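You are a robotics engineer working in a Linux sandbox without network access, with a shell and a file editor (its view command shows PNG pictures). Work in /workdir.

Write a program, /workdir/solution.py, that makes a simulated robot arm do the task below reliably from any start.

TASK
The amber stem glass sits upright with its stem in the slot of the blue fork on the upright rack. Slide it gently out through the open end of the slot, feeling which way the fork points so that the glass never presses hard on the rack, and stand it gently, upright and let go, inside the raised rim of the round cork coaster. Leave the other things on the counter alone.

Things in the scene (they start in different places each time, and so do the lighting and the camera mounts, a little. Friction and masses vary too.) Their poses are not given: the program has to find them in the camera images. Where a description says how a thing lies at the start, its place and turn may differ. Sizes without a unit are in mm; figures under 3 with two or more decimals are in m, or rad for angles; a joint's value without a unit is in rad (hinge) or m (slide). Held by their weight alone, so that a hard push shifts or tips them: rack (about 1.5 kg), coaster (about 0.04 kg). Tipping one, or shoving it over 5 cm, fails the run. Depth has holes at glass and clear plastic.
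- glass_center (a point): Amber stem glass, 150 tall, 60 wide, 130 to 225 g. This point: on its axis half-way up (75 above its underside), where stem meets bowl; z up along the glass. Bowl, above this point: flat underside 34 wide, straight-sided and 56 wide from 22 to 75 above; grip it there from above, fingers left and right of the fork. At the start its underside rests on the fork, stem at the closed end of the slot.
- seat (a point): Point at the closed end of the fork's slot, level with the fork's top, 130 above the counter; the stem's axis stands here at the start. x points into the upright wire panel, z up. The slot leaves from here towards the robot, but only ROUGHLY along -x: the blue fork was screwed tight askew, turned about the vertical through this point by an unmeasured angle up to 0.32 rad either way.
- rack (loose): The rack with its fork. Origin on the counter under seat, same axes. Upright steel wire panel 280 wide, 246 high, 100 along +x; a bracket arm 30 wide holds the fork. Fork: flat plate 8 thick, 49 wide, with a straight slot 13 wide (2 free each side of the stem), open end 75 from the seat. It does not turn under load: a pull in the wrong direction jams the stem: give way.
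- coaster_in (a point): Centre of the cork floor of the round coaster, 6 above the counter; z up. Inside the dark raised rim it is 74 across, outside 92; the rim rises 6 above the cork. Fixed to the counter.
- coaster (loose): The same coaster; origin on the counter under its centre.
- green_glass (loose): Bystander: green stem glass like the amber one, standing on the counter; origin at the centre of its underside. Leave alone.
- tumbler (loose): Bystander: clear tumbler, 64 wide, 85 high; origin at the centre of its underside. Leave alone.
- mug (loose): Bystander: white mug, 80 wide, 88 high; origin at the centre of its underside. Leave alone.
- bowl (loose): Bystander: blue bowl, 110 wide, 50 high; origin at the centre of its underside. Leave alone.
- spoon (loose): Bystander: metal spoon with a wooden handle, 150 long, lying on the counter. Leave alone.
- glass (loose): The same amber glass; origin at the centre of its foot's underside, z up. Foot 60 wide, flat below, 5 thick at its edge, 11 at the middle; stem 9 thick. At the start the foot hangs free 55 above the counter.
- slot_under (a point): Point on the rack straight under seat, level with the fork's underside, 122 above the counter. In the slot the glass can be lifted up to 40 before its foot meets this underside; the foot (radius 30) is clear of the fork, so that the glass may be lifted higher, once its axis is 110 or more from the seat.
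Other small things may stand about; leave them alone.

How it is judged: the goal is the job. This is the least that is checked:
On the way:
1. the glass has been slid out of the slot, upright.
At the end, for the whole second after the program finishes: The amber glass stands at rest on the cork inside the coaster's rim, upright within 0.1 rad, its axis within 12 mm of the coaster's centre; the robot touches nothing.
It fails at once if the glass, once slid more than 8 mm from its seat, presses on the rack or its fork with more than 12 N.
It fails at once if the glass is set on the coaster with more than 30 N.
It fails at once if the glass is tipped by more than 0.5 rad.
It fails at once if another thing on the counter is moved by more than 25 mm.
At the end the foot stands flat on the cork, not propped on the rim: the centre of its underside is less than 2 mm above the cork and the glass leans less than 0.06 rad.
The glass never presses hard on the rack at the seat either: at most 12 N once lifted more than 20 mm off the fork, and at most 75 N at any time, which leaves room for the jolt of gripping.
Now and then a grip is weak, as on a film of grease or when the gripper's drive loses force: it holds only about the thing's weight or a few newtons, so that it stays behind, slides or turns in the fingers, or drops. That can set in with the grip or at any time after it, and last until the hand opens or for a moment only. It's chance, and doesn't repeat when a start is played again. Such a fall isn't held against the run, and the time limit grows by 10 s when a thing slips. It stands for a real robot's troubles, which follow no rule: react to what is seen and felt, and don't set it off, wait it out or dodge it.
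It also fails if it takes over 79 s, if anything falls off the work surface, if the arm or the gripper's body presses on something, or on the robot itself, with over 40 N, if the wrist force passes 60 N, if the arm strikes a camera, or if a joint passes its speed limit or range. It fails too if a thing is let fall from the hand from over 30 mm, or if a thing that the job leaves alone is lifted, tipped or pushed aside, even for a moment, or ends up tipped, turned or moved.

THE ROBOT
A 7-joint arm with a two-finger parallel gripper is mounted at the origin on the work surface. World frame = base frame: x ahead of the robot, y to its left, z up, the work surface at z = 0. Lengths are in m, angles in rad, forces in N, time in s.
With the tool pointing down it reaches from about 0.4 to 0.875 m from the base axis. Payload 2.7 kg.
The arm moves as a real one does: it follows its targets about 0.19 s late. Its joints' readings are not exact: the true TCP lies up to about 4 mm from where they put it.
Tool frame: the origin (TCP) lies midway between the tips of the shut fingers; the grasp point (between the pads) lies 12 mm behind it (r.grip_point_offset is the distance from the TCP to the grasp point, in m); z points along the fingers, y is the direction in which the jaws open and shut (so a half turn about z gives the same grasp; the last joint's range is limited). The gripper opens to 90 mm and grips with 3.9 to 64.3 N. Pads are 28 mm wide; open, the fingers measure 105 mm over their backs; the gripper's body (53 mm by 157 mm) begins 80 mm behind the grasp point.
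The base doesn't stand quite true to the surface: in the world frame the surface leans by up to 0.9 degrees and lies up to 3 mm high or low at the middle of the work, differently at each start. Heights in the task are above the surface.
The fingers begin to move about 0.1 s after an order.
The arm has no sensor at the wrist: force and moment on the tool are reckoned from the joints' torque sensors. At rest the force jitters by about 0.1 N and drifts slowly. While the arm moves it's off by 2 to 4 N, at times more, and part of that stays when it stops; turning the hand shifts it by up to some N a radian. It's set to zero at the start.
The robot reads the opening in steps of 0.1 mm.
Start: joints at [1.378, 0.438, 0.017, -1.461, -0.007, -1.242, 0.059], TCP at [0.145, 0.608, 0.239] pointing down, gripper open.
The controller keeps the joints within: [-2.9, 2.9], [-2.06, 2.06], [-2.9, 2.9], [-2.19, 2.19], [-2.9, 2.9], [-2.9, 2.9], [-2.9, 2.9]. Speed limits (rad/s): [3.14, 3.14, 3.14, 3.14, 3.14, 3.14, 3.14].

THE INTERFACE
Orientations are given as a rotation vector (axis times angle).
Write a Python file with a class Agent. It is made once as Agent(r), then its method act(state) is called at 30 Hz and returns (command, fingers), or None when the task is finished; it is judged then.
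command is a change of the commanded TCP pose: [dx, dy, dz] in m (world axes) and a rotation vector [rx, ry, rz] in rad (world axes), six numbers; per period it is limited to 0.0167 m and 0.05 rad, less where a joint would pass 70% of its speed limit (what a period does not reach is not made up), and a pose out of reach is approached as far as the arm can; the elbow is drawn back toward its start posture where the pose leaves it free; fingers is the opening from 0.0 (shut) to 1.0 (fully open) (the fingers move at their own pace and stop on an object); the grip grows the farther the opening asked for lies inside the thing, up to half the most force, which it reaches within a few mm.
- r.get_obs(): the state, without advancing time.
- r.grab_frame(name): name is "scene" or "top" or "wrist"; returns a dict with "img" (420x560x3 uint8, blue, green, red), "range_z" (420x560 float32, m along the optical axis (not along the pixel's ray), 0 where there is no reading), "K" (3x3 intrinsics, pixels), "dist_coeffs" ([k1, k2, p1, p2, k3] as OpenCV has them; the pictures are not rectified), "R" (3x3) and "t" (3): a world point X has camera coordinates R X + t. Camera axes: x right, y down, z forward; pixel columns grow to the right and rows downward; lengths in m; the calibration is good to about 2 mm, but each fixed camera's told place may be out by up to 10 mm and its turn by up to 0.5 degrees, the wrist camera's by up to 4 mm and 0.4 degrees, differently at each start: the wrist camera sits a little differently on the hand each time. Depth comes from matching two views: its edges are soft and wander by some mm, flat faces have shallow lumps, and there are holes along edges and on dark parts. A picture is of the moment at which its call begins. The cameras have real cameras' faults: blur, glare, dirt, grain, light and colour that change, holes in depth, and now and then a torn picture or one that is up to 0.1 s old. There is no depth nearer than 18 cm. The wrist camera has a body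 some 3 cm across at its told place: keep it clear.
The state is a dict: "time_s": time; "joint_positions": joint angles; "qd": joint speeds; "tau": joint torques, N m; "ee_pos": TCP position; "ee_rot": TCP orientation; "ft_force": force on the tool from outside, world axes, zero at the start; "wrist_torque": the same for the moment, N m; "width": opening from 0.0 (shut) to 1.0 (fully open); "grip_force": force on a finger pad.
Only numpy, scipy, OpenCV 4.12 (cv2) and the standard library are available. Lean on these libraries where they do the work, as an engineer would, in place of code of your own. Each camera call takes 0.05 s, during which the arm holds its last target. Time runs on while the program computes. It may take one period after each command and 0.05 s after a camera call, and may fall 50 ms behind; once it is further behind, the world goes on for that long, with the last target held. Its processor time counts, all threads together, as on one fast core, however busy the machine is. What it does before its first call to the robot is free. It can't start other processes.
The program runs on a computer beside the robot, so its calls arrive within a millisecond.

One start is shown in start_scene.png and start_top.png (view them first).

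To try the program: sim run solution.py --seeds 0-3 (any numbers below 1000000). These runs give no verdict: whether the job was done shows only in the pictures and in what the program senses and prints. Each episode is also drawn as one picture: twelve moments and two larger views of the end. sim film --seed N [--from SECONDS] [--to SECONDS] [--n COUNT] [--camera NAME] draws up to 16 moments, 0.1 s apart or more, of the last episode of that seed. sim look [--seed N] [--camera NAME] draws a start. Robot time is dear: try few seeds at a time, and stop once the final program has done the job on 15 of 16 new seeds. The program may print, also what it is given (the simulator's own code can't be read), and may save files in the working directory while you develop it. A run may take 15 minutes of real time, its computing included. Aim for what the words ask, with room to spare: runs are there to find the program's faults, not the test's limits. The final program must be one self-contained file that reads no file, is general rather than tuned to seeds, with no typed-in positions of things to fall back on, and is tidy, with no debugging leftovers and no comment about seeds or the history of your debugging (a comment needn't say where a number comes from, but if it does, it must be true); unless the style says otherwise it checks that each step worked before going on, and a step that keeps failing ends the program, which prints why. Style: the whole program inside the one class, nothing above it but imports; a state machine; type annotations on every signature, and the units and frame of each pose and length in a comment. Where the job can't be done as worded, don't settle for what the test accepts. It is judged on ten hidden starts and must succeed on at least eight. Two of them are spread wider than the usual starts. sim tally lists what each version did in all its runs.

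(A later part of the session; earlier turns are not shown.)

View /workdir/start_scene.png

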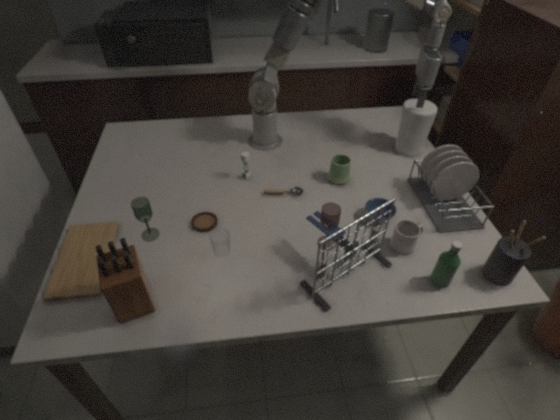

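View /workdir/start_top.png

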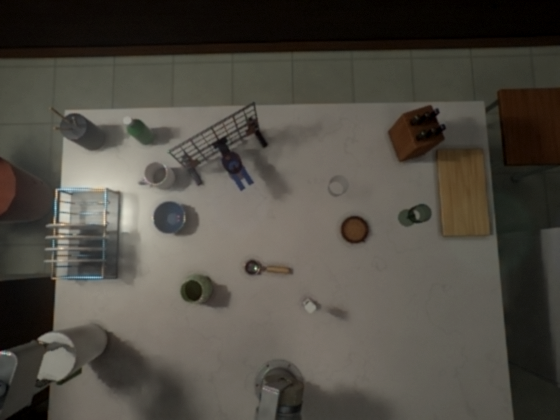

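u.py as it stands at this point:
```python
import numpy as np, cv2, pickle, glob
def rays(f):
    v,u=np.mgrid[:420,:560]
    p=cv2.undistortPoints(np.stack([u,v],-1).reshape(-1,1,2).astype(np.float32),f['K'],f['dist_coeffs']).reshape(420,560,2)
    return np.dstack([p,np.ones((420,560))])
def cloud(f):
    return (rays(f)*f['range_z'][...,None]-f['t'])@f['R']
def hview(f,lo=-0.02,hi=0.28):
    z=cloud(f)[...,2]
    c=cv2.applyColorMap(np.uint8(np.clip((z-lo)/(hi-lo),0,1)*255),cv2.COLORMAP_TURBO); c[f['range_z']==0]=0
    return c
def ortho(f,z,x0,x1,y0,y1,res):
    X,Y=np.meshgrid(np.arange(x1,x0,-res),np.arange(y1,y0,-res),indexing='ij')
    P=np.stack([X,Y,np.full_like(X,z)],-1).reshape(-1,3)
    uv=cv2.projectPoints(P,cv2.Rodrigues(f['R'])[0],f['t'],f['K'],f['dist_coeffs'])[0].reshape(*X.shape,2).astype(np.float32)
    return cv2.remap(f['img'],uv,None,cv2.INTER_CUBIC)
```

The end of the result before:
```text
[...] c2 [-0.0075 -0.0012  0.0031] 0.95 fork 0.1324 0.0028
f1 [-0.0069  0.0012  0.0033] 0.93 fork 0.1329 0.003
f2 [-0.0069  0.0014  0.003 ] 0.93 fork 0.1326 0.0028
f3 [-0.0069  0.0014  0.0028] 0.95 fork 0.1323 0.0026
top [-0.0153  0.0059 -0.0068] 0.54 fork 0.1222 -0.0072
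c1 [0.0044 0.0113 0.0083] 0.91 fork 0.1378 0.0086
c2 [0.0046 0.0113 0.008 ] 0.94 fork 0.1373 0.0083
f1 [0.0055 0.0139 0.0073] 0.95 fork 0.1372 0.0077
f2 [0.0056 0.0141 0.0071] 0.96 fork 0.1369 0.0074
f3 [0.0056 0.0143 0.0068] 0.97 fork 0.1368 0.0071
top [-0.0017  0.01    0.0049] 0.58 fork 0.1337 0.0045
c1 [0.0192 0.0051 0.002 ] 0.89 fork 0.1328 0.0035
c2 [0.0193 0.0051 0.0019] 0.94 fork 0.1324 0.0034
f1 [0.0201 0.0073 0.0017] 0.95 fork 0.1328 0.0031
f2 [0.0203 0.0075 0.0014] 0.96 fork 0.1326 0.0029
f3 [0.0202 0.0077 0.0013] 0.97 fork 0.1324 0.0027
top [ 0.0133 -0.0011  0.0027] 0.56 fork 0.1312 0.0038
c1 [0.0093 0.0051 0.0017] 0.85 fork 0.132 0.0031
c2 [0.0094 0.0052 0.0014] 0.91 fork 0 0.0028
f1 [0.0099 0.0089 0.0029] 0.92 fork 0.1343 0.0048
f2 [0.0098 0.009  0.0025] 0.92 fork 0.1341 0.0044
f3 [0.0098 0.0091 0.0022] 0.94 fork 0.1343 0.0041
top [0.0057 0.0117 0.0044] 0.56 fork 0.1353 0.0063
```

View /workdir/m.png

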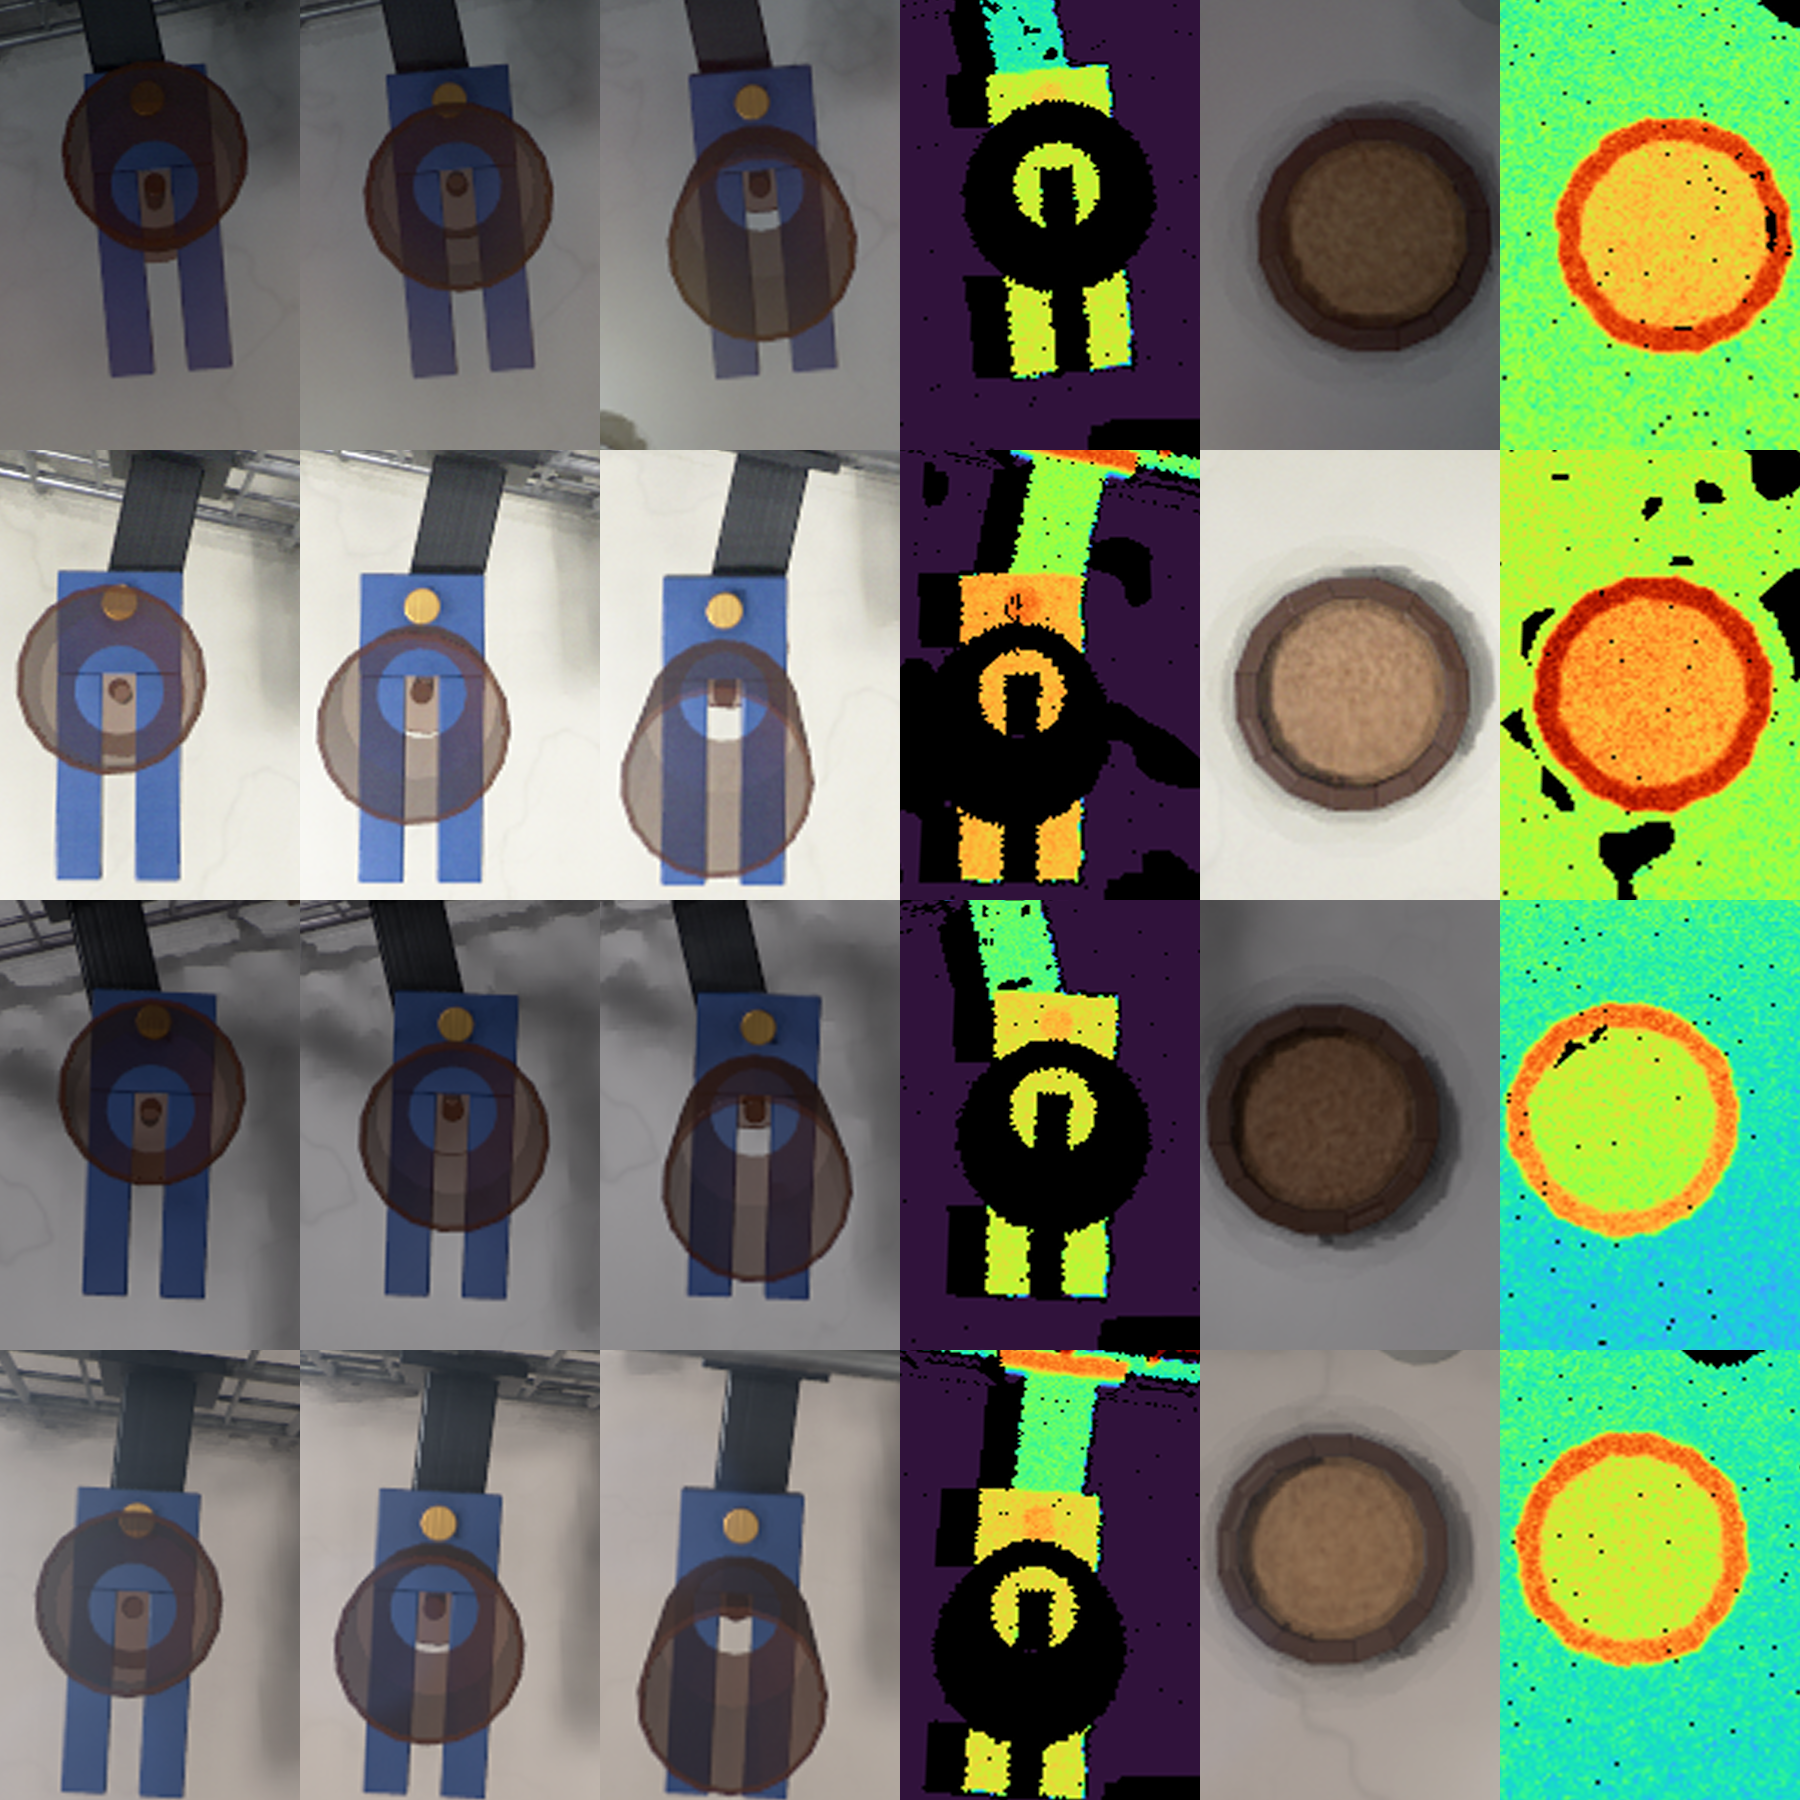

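```bash
cd /workdir; cat > core.py <<'E'
import cv2, numpy as np, pickle, time
from scipy import optimize, ndimage
from scipy.spatial.transform import Rotation
class V:
    def view(s, frames):
        f=frames[-1]; K=f['K']
        img=np.median([g['img'] for g in frames],0).astype(np.float32)
        dep=np.median([g['range_z'] for g in frames],0).astype(np.float32)
        m=cv2.initUndistortRectifyMap(K,f['dist_coeffs'],None,K,(560,420),cv2.CV_32FC1)
        img=cv2.remap(img,*m,cv2.INTER_LINEAR,borderMode=cv2.BORDER_REPLICATE); dep=cv2.remap(dep,*m,cv2.INTER_NEAREST)
        lg=np.log(cv2.GaussianBlur(img,(0,0),0.8)+8)
        v,u=np.mgrid[:420,:560]
        cam=-f['R'].T@f['t']
        pts=np.dstack([u*dep,v*dep,dep])@(np.linalg.inv(K).T@f['R'])+cam
        pts[dep==0]=np.nan
        warm=lg[...,2]-lg[...,0]
        return dict(P=K@np.c_[f['R'],f['t']],cam=cam,pts=pts,warm=warm-np.median(warm[abs(pts[...,2])<0.02]),lum=lg.mean(2))
    def ortho(s,v,im,z,o,n,res):
        H=v['P']@np.array([[0,res,o[0]],[res,0,o[1]],[0,0,z],[0,0,1]])
        return cv2.warpPerspective(im.astype(np.float32),H,(n,n),flags=cv2.INTER_LINEAR|cv2.WARP_INVERSE_MAP)
    def spot_fork(s,v,c,half,z):
        res=0.003;n=int(2*half/res);o=np.array(c)-half
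        h=v['pts'][...,2]
        ev=np.clip(-v['warm']/0.3,0,1)*np.where(np.isnan(h),0.5,abs(h-z)<0.025)+0.5*(abs(h-z)<0.015)
        e=s.ortho(v,ev,z,o,n,res)
        X,Y=np.mgrid[-32:33,-32:33]*res;best=(-1,)
        for a in np.arange(-1.2,1.21,0.08):
            x=X*np.cos(a)+Y*np.sin(a);y=abs(-X*np.sin(a)+Y*np.cos(a))
            plate=(x>-0.075)&(x<0.047)&(y<0.0245)&((y>0.0065)|(x>0.0065))
            pos=plate*np.where(x<-0.03,1,0.25); neg=(x>-0.09)&(x<0.03)&(y<0.04)&~plate
            r=cv2.filter2D(e,-1,pos/pos.sum()-neg/neg.sum(),borderType=cv2.BORDER_CONSTANT)
            i=np.unravel_index(r.argmax(),r.shape)
            if r[i]>best[0]: best=(r[i],np.r_[o+res*np.array(i),a])
        return best
    def spot_coaster(s,v,c,half,z):
        res=0.003;n=int(2*half/res);o=np.array(c)-half
        r=np.hypot(*np.mgrid[-22:23,-22:23])*res
        def band(im,a,b):
            k=(r>=a)&(r<b); return cv2.filter2D(s.ortho(v,im,z+0.009,o,n,res),-1,k/k.sum())
        warm=np.clip(v['warm']/0.3,0,1)
        sc=(band(warm,0,0.035)-band(warm,0.05,0.064)).clip(0)*np.clip(np.minimum(band(v['lum'],0,0.033)+0.1,band(v['lum'],0.05,0.06))-band(v['lum'],0.038,0.045),0,0.5)*2
        sc*=1-band(abs(v['pts'][...,2]-z)>0.03,0,0.046)
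        i=np.unravel_index(sc.argmax(),sc.shape)
        return sc[i],o+res*np.array(i)
    def plane(s,v):
        P=v['pts'][::4,::4].reshape(-1,3);P=P[abs(P[:,2])<0.03]
        A=np.c_[P[:,:2],np.ones(len(P))];k=np.ones(len(P),bool)
        for t in (0.01,0.005,0.003,0.003): w=np.linalg.lstsq(A[k],P[k,2],rcond=None)[0];k=abs(A@w-P[:,2])<t
        return w
    def samp(s,v,im,p):
        q=p@v['P'][:,:3].T+v['P'][:,3]
        return ndimage.map_coordinates(im,[q[...,1]/q[...,2],q[...,0]/q[...,2]],order=1,mode='nearest')
    def fit_fork(s,v,g,z):
        t=np.linspace(-0.072,-0.036,14);b=np.linspace(-0.03,0.043,16);e=np.linspace(0.009,0.022,7);L=[]
        for sg in (1,-1):
            L+=[(x,sg*0.0245,0,sg) for x in np.r_[t,b]]+[(x,sg*0.0065,0,-sg) for x in t]+[(-0.075,sg*y,-1,0) for y in e]
        L=np.array(L)
        def sc(q,d):
            c,n=np.cos(q[2]*0.02),np.sin(q[2]*0.02);M=np.array([[c,n,0],[-n,c,0]])
            p=L[:,:2]@M+[q[0]*1e-3,q[1]*1e-3,z];N=L[:,2:]@M
            p[:,2]-=0.008*(((v['cam']-p)*N).sum(1)>0)
            return -np.mean(np.tanh((s.samp(v,v['warm'],p+d*N)-s.samp(v,v['warm'],p-d*N))/0.6))
        q=g/[1e-3,1e-3,0.02]
        for d in (0.003,0.001):
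            r=optimize.minimize(sc,q,args=(d,),method='Nelder-Mead',options=dict(initial_simplex=q+np.r_[np.zeros((1,3)),np.eye(3)*d*700],xatol=0.05,fatol=1e-3));q=r.x
        return -r.fun,q*[1e-3,1e-3,0.02]
    def fit_coaster(s,v,g,z):
        a=np.linspace(0,2*np.pi,64,endpoint=False);U=np.c_[np.cos(a),np.sin(a),0*a]
        N=np.r_[U,-U];L=np.r_[U*0.0463,U*0.037];wall=np.repeat([0.012,0.006],64)
        def sc(q,d):
            p=L+[q[0]*1e-3,q[1]*1e-3,z+0.012]
            p[:,2]-=wall*(((v['cam']-p)*N).sum(1)>0)
            return -np.mean(np.tanh((s.samp(v,v['lum'],p+d*N)-s.samp(v,v['lum'],p-d*N))/0.6))
        q=g*1e3
        for d in (0.003,0.0012):
            r=optimize.minimize(sc,q,args=(d,),method='Nelder-Mead',options=dict(initial_simplex=q+np.r_[np.zeros((1,2)),np.eye(2)*d*700],xatol=0.05,fatol=1e-3));q=r.x
        return -r.fun,q*1e-3
E
python3 -c "
from u import *
from core import *
np.set_printoptions(precision=4,suppress=True)
s=V()
for p in sorted(glob.glob('d/q_*')):
    d=pickle.load(open(p,'rb'))
    t=time.time()
    v=s.view(d['scene']); print('scene',s.spot_fork(v,[0.6,0],0.5,0.13),s.spot_coaster(v,[0.6,0],0.5,0))
    v=s.view(d['top']); f=s.spot_fork(v,[0.6,0],0.5,0.13); c=s.spot_coaster(v,[0.6,0],0.5,0); print('top',f,c,time.time()-t)
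    for n in ('f1','f2','f3'):
        t=time.time();v=s.view(d[n]);z=s.plane(v)@np.r_[f[1][:2],1]+0.13; g=s.spot_fork(v,f[1][:2],0.14,z); print(n,g,s.fit_fork(v,g[1],z),time.time()-t)
    for n in ('c1','c2'):
        v=s.view(d[n]);z=s.plane(v)@np.r_[c[1],1]; g=s.spot_coaster(v,c[1],0.12,z); print(n,g,s.fit_coaster(v,g[1],z))
" | sed 's/np.float..//g;s/array//g'
```

```text
scene ((0.44650835), ([0.724, 0.049, 0.24 ])) ((0.7191882), ([ 0.556, -0.179]))
top ((0.63234663), ([0.628, 0.052, 0.08 ])) ((0.9347057), ([ 0.538, -0.161])) 1.3066864013671875
f1 ((0.8999274), ([0.641, 0.044, 0.08 ])) ((0.2523828446865082), ([0.6391, 0.0446, 0.0913])) 0.16596293449401855
f2 ((0.7157242), ([0.638, 0.044, 0.08 ])) ((0.23283495008945465), ([0.6395, 0.0434, 0.0864])) 0.17141366004943848
f3 ((0.51910573), ([0.707, 0.053, 0.16 ])) ((0.1629646122455597), ([0.7041, 0.0482, 0.0869])) 0.1847836971282959
c1 ((0.84630656), ([ 0.55 , -0.173])) ((0.3794771134853363), ([ 0.55 , -0.173]))
c2 ((0.84756744), ([ 0.55 , -0.173])) ((0.4381260871887207), ([ 0.5493, -0.1729]))
scene ((0.34624082), ([ 0.886,  0.403, -0.8  ])) ((0.687425), ([ 0.481, -0.215]))
top ((0.67280763), ([0.682, 0.001, 0.08 ])) ((0.92547184), ([ 0.502, -0.215])) 1.1119565963745117
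f1 ((0.98733175), ([ 0.671, -0.004,  0.   ])) ((0.511293351650238), ([ 0.6737, -0.0033, -0.0084])) 0.20707011222839355
f2 ((0.81021386), ([ 0.674, -0.004,  0.   ])) ((0.4532393515110016), ([ 0.6738, -0.0046, -0.0084])) 0.2091197967529297
f3 ((0.5664733), ([ 0.761, -0.001,  0.08 ])) ((0.21954602003097534), ([ 0.7656, -0.0047,  0.015 ])) 0.1898949146270752
c1 ((0.99137473), ([ 0.499, -0.218])) ((0.3868263363838196), ([ 0.4982, -0.2184]))
c2 ((0.96698093), ([ 0.499, -0.218])) ((0.39689382910728455), ([ 0.4973, -0.2183]))
scene ((0.29216567), ([ 0.745, -0.032,  0.24 ])) ((0.51216394), ([ 0.52 , -0.194]))
top ((0.70131797), ([ 0.673, -0.047, -0.08 ])) ((0.718586), ([ 0.508, -0.2  ])) 1.5489656925201416
f1 ((0.9904418), ([ 0.674, -0.04 , -0.08 ])) ((0.49948829412460327), ([ 0.6734, -0.038 , -0.0387])) 0.22282814979553223
f2 ((0.78685904), ([ 0.671, -0.04 , -0.08 ])) ((0.41738584637641907), ([ 0.6735, -0.0389, -0.0383])) 0.24362969398498535
f3 ((0.57282746), ([ 0.764, -0.046, -0.08 ])) ((0.2537110149860382), ([ 0.7654, -0.0435, -0.0414])) 0.255939245223999
c1 ((0.9823214), ([ 0.508, -0.194])) ((0.33817756175994873), ([ 0.5094, -0.1953]))
c2 ((0.9821247), ([ 0.508, -0.194])) ((0.3197023868560791), ([ 0.5084, -0.1958]))
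scene ((0.28422806), ([ 0.727,  0.13 , -0.08 ])) ((0.7232775), ([ 0.61 , -0.182]))
top ((0.8579285), ([ 0.661,  0.127, -0.08 ])) ((0.87538755), ([ 0.613, -0.194])) 1.5884158611297607
f1 ((0.95654), ([ 0.65 ,  0.125, -0.08 ])) ((0.41910654306411743), ([ 0.6508,  0.1269, -0.0564])) 0.2351372241973877
f2 ((0.7403935), ([ 0.65 ,  0.125, -0.08 ])) ((0.37832409143447876), ([ 0.6514,  0.126 , -0.0572])) 0.20608282089233398
f3 ((0.59661096), ([0.737, 0.128, 0.08 ])) ((0.20865078270435333), ([ 0.7366,  0.1212, -0.0434])) 0.21109485626220703
c1 ((0.9850137), ([ 0.607, -0.194])) ((0.29971784353256226), ([ 0.6078, -0.1947]))
c2 ((0.98537636), ([ 0.607, -0.194])) ((0.31196218729019165), ([ 0.6069, -0.194 ]))
```

```bash
cd /workdir; (cat core.py; cat <<'E'
Rot=Rotation
np.set_printoptions(precision=4,suppress=True)
class Agent(V):
    def __init__(s,r):
        s.r=r; s.d={'log':[],'fr':[]}; s.tag=''
        s.d['top']=[r.grab_frame('top') for _ in range(2)]; s.d['scene']=[r.grab_frame('scene')]
        o=r.get_obs(); s.p=o['ee_pos'].copy(); s.R=Rot.from_rotvec(o['ee_rot']); s.g=s.run(); s.f=1.
    def move(s,p,yaw,v=0.3,cam=0):
        R1=Rot.from_euler('z',yaw)*Rot.from_rotvec([np.pi,0,0]); p0=s.p.copy(); dr=(R1*s.R.inv()).as_rotvec(); dp=np.array(p)-p0
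        n=int(30*max(0.4,1.57*np.linalg.norm(dp)/v,1.57*np.linalg.norm(dr)/1.2))
        w=np.diff(0.5-0.5*np.cos(np.linspace(0,np.pi,n+1)))
        for i,k in enumerate(w):
            s.p=s.p+dp*k
            if cam and i%cam==0: s.d['fr'].append((s.tag,s.st,s.r.grab_frame('wrist')))
            yield np.r_[dp*k,dr*k]
        s.R=R1
    def wait(s,t):
        for _ in range(int(t*30)): yield np.zeros(6)
    def snap(s,n):
        yield from s.wait(0.6)
        s.d[n]=[s.r.grab_frame('wrist') for _ in range(3)]; s.d[n+'_o']=s.st
        print(n,s.st['time_s'],(s.st['ee_pos']-s.p).round(4),s.st['ft_force'].round(2),s.st['width']*90,s.st['grip_force'])
        return s.view(s.d[n])
    def run(s):
        v=s.view(s.d['top']); f=s.spot_fork(v,[0.6,0],0.45,0.13)[1]; c=s.spot_coaster(v,[0.6,0],0.45,0)[1]
        yield from s.move(s.p+[0,0,0.09],1.337)
        yield from s.move([0.45,0.2,0.33],0.9)
        cs=[];yaws=(f[2]+0.7,f[2]-0.7,f[2])
        for i,a in enumerate(yaws):
            yield from s.move([c[0],c[1],0.24],a); v=yield from s.snap(f'c{i}')
            z=s.plane(v)@np.r_[c,1]; g=s.spot_coaster(v,c,0.1,z); q=s.fit_coaster(v,g[1],z); print(q,z); cs.append(q[1])
        R2=lambda a:np.array([[np.cos(a),-np.sin(a)],[np.sin(a),np.cos(a)]])
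        e=np.linalg.solve(R2(yaws[0])-R2(yaws[1]),cs[0]-cs[1]); print('e',e,[cs[i]-R2(yaws[i])@e for i in range(3)])
        co=cs[2]-R2(yaws[2])@e; zc=z
        a=f[2];u=np.array([np.cos(a),np.sin(a)])
        yield from s.move(np.r_[f[:2]-0.10*u,0.24],a); v=yield from s.snap('f1')
        z=s.plane(v)@np.r_[f[:2],1]; g=s.spot_fork(v,f[:2],0.1,z+0.13); q=s.fit_fork(v,g[1],z+0.13); print(g,q,z)
        seat=q[1][:2]-R2(a)@e;a=q[1][2];u=np.array([np.cos(a),np.sin(a)]); s.d['res']=dict(e=e,seat=seat,a=a,z=z,co=co,zc=zc)
        yield from s.move(np.r_[seat,0.24],a); yield from s.snap('above')
        yield from s.move(np.r_[seat,z+0.055+0.104],a,0.12); yield from s.snap('around')
        s.tag='close'
        for w in np.r_[np.linspace(90,64,8),np.linspace(64,48,24)]: s.f=w/90; yield np.zeros(6)
        yield from s.snap('grip'); s.tag='lift'
        yield from s.move(s.p+[0,0,0.008],a,0.02); yield from s.snap('lift'); s.tag='slide'
        yield from s.move(s.p-np.r_[u*0.125,0],a,0.045,6); yield from s.snap('out'); s.tag='down'
        yield from s.move(s.p-[0,0,0.035],a,0.08,6); s.tag='carry'
        yield from s.move(np.r_[co,s.p[2]],a,0.12,6); yield from s.snap('over'); s.tag='low'
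        yield from s.move(np.r_[co,zc+0.006+0.104+0.004],a,0.05); yield from s.wait(0.5); s.tag='touch'
        f0=s.st['ft_force'][2]
        for i in range(75):
            if s.st['ft_force'][2]-f0>5: break
            s.p[2]-=0.00013; yield np.array([0,0,-0.00013,0,0,0])
        print('touch',s.st['ee_pos'][2]-zc-0.11); s.tag='rest'
        yield from s.snap('touch'); s.f=0.9; s.tag='open'
        yield from s.snap('open')
        yield from s.move(s.p+[0,0,0.08],a,0.12); yield from s.snap('up')
        yield from s.move(s.p-np.r_[u*0.05,0],a,0.12); yield from s.snap('back')
    def act(s,st):
        s.st=st; s.d['log'].append((s.tag,s.p.copy(),st))
        c=next(s.g,None)
        if c is None:
            pickle.dump(s.d,open(f'/workdir/d/r_{time.time():.2f}.pkl','wb')); return None
        return c,s.f
E
) > probe2.py; sim run probe2.py --seeds 4-6; python3 -c "
from u import *
rows=[]
for p in sorted(glob.glob('d/r_*')):
    d=pickle.load(open(p,'rb'))
    rows.append(np.hstack([cv2.resize(d[n][0]['img'][90:320,200:350],None,fx=2,fy=2,interpolation=cv2.INTER_CUBIC) for n in ('around','lift','out','over','open','up','back')]))
cv2.imwrite('m.png',np.vstack(rows))"
```

View /workdir/m.png

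```text
seed 4: stopped at 37.58 s: the program stopped with an error, or used up its computing time (37.58 s, 0.17 s of it while the program computed)
  peaks (forces smoothed over 0.04 s; joint_speed as a share of its limit): {'wrist_N': 50.64, 'joint_speed': 0.37}
  printed:
    Traceback (most recent call last):
      File "/workdir/probe2.py", line 139, in act
        pickle.dump(s.d,open(f'/workdir/d/r_{time.time():.2f}.pkl','wb')); return None
        ~~~~~~~~~~~^^^^^^^^^^^^^^^^^^^^^^^^^^^^^^^^^^^^^^^^^^^^^^^^^^^^^^
    OSError: [Errno 27] File too large
    c0 6.4833 [ 0.002   0.0003 -0.001 ] [0.21 3.36 0.19] 90.0 0.0
    (np.float64(0.3236249089241028), array([ 0.5733, -0.2564])) 0.0029736242560342322
    c1 9.0333 [ 0.001   0.0004 -0.0007] [ 4.86  6.38 -0.21] 90.0 0.0
    (np.float64(0.3472343981266022), array([ 0.5742, -0.2573])) 0.0030540348770803213
    c2 10.6833 [0.0002 0.0005 0.0009] [0.97 6.64 0.91] 90.0 0.0
    (np.float64(0.3309481739997864), array([ 0.5738, -0.2567])) 0.002441659265022958
    e [0.0006 0.0008] [array([ 0.5732, -0.2574]), array([ 0.5732, -0.2574]), array([ 0.5731, -0.2574])]
    f1 12.8333 [-0.0009  0.0017  0.0013] [2.46 6.46 0.08] 90.0 0.0
    (np.float32(1.0326886), array([ 0.674,  0.005, -0.08 ])) (np.float64(0.5225739479064941), array([ 0.6751,  0.0068, -0.0608])) 0.0014480413385119175
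    above 14.1167 [0.     0.0006 0.0014] [2.09 6.54 0.05] 90.0 0.0
    around 15.9 [0.0002 0.0004 0.0011] [1.42 6.24 1.49] 90.0 0.0
    grip 17.7167 [-0.0004  0.0004  0.0006] [1.36 6.2  1.12] 54.675000000000004 17.76319623219024
    lift 19.0667 [0.0002 0.0002 0.0008] [ 1.24  5.92 -1.57] 54.675000000000004 17.763704846292967
    out 25.25 [0.0001 0.0004 0.001 ] [ 1.77  6.78 -2.3 ] 54.675000000000004 32.150303345988505
    over 31.3 [0.0005 0.0003 0.0007] [ 1.35  7.83 -3.35] 54.675000000000004 32.14972971996758
    touch 0.015263004584154458
    touch 33.5167 [ 0.005  -0.0028  0.0129] [-9.19 11.98 48.23] 54.675000000000004 32.15345798176713
    open 34.2667 [0.0002 0.0001 0.0009] [2.02 6.57 0.37] 81.0 0.0
    up 36.05 [0.0001 0.0004 0.0007] [ 0.78  6.89 -0.72] 81.0 0.0
    back 37.4333 [0.0003 0.0005 0.0008] [ 2.4   6.62 -1.26] 81.0 0.0
seed 5: stopped at 36.56 s: the program stopped with an error, or used up its computing time (36.56 s, 0.14 s of it while the program computed)
  peaks (forces smoothed over 0.04 s; joint_speed as a share of its limit): {'wrist_N': 14.24, 'joint_speed': 0.37}
  printed:
    Traceback (most recent call last):
      File "/workdir/probe2.py", line 139, in act
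        pickle.dump(s.d,open(f'/workdir/d/r_{time.time():.2f}.pkl','wb')); return None
        ~~~~~~~~~~~^^^^^^^^^^^^^^^^^^^^^^^^^^^^^^^^^^^^^^^^^^^^^^^^^^^^^^
    OSError: [Errno 27] File too large
    c0 5.825 [ 0.0019  0.0007 -0.0006] [ 4.36 -2.59 -0.13] 90.0 0.0
    (np.float64(0.5133255124092102), array([ 0.5357, -0.1388])) -0.002085108078799525
    c1 8.375 [ 0.0014  0.0003 -0.0005] [ 5.11 -5.71 -0.04] 90.0 0.0
    (np.float64(0.4835021495819092), array([ 0.5329, -0.142 ])) -0.0021366904360461255
    c2 10.025 [-0.      0.0005  0.001 ] [ 6.03 -2.92  0.26] 90.0 0.0
    (np.float64(0.5093982219696045), array([ 0.5344, -0.1406])) -0.0027156994824881642
    e [ 0.0031 -0.0013] [array([ 0.5324, -0.1387]), array([ 0.5324, -0.1387]), array([ 0.5319, -0.1384])]
    f1 11.775 [0.0006 0.0023 0.0018] [ 3.96 -3.28 -0.06] 90.0 0.0
    (np.float32(1.1016822), array([ 0.629,  0.032, -0.32 ])) (np.float64(0.5807576179504395), array([ 0.6287,  0.0325, -0.3337])) -0.000186107145454072
    above 13.025 [-0.0001  0.0005  0.0014] [ 4.41 -3.16  0.67] 90.0 0.0
    around 14.8083 [0.0003 0.0001 0.0012] [ 4.65 -3.11 -0.24] 90.0 0.0
    grip 16.625 [0.0002 0.0003 0.0012] [ 3.18 -4.81  3.55] 56.58749999999999 32.086175380791246
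    lift 17.975 [-0.001   0.0003 -0.0022] [ 5.94 -2.75 -2.76] 56.58749999999999 32.082789201813284
    out 24.1583 [-0.      0.0003  0.001 ] [ 4.76 -4.3  -1.55] 56.58749999999999 32.08302670685953
    over 29.275 [0.0005 0.0006 0.0007] [ 4.94 -2.94 -1.37] 56.58749999999999 32.08282928673725
    touch 0.0013174730349066327
    touch 32.4917 [0.0009 0.     0.0025] [ 2.2  -2.35 13.27] 56.58749999999999 32.11624026262143
    open 33.2417 [0.0001 0.0005 0.0005] [ 6.25 -3.83 -0.31] 81.0 0.0
    up 35.025 [0.0001 0.0004 0.0007] [ 4.97 -2.94 -0.49] 81.0 0.0
    back 36.4083 [0.0002 0.0002 0.0009] [ 6.49 -2.09  0.15] 81.0 0.0
seed 6: stopped at 43.24 s: the program stopped with an error, or used up its computing time (43.24 s, 0.23 s of it while the program computed)
  peaks (forces smoothed over 0.04 s; joint_speed as a share of its limit): {'wrist_N': 11.04, 'joint_speed': 0.36}
  printed:
    Traceback (most recent call last):
      File "/workdir/probe2.py", line 139, in act
        pickle.dump(s.d,open(f'/workdir/d/r_{time.time():.2f}.pkl','wb')); return None
        ~~~~~~~~~~~^^^^^^^^^^^^^^^^^^^^^^^^^^^^^^^^^^^^^^^^^^^^^^^^^^^^^^
    OSError: [Errno 27] File too large
    c0 7.1083 [ 0.0015  0.     -0.0011] [ 0.29 -0.63  0.16] 90.0 0.0
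    (np.float64(0.2710641026496887), array([ 0.5874, -0.3617])) 0.0064309112583437866
    c1 9.6583 [ 0.0011  0.0002 -0.0004] [ 2.51 -9.21  0.36] 90.0 0.0
    (np.float64(0.21155910193920135), array([ 0.5865, -0.3613])) 0.005909447062931355
    c2 11.3083 [0.0001 0.0005 0.0009] [ 2.02 -5.07 -0.01] 90.0 0.0
    (np.float64(0.2017958164215088), array([ 0.5867, -0.3617])) 0.006237972189148855
    e [-0.0005 -0.0006] [array([ 0.5872, -0.361 ]), array([ 0.5872, -0.361 ]), array([ 0.587 , -0.3609])]
    f1 14.425 [-0.0015 -0.0007  0.0015] [ 2.55 -3.65  0.36] 90.0 0.0
    (np.float32(1.0343053), array([0.59 , 0.116, 0.32 ])) (np.float64(0.28688451647758484), array([0.5896, 0.1159, 0.3239])) 0.0075027825281928535
    above 15.7083 [0.0004 0.0004 0.0012] [ 3.07 -3.33  0.22] 90.0 0.0
    around 17.3917 [-0.0001  0.0003  0.0008] [ 2.71 -3.58  0.23] 90.0 0.0
    grip 19.2083 [0.0003 0.0004 0.0009] [ 2.53 -4.73 -1.61] 55.8 32.1360278053362
    lift 20.5583 [0.0002 0.0003 0.0008] [ 2.35 -5.33 -1.02] 55.8 32.13436114326214
    out 26.7417 [0.0001 0.0004 0.0009] [ 3.03 -4.02 -1.62] 55.8 32.138071688495984
    over 35.7583 [0.0006 0.0002 0.0006] [ 1.8  -3.18 -2.18] 55.8 32.137877219447546
    touch 0.0002070701203533698
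    touch 39.175 [0.0007 0.0005 0.0022] [ 0.68 -1.6  10.19] 55.8 32.153620521330595
    open 39.925 [0.0003 0.0003 0.0006] [ 1.56 -4.91  0.71] 81.0 0.0
    up 41.7083 [0.0001 0.0004 0.0005] [ 2.71 -4.97 -0.15] 81.0 0.0
    back 43.0917 [0.0003 0.0006 0.0007] [ 4.09 -4.67  0.76] 81.0 0.0
seed 4 drawn, picture: /workdir/pics/film_9_4.png
seed 5 drawn, picture: /workdir/pics/film_9_5.png
seed 6 drawn, picture: /workdir/pics/film_9_6.png
3 run
Traceback (most recent call last):
  File "<string>", line 5, in <module>
    d=pickle.load(open(p,'rb'))
_pickle.UnpicklingError: pickle data was truncated
```

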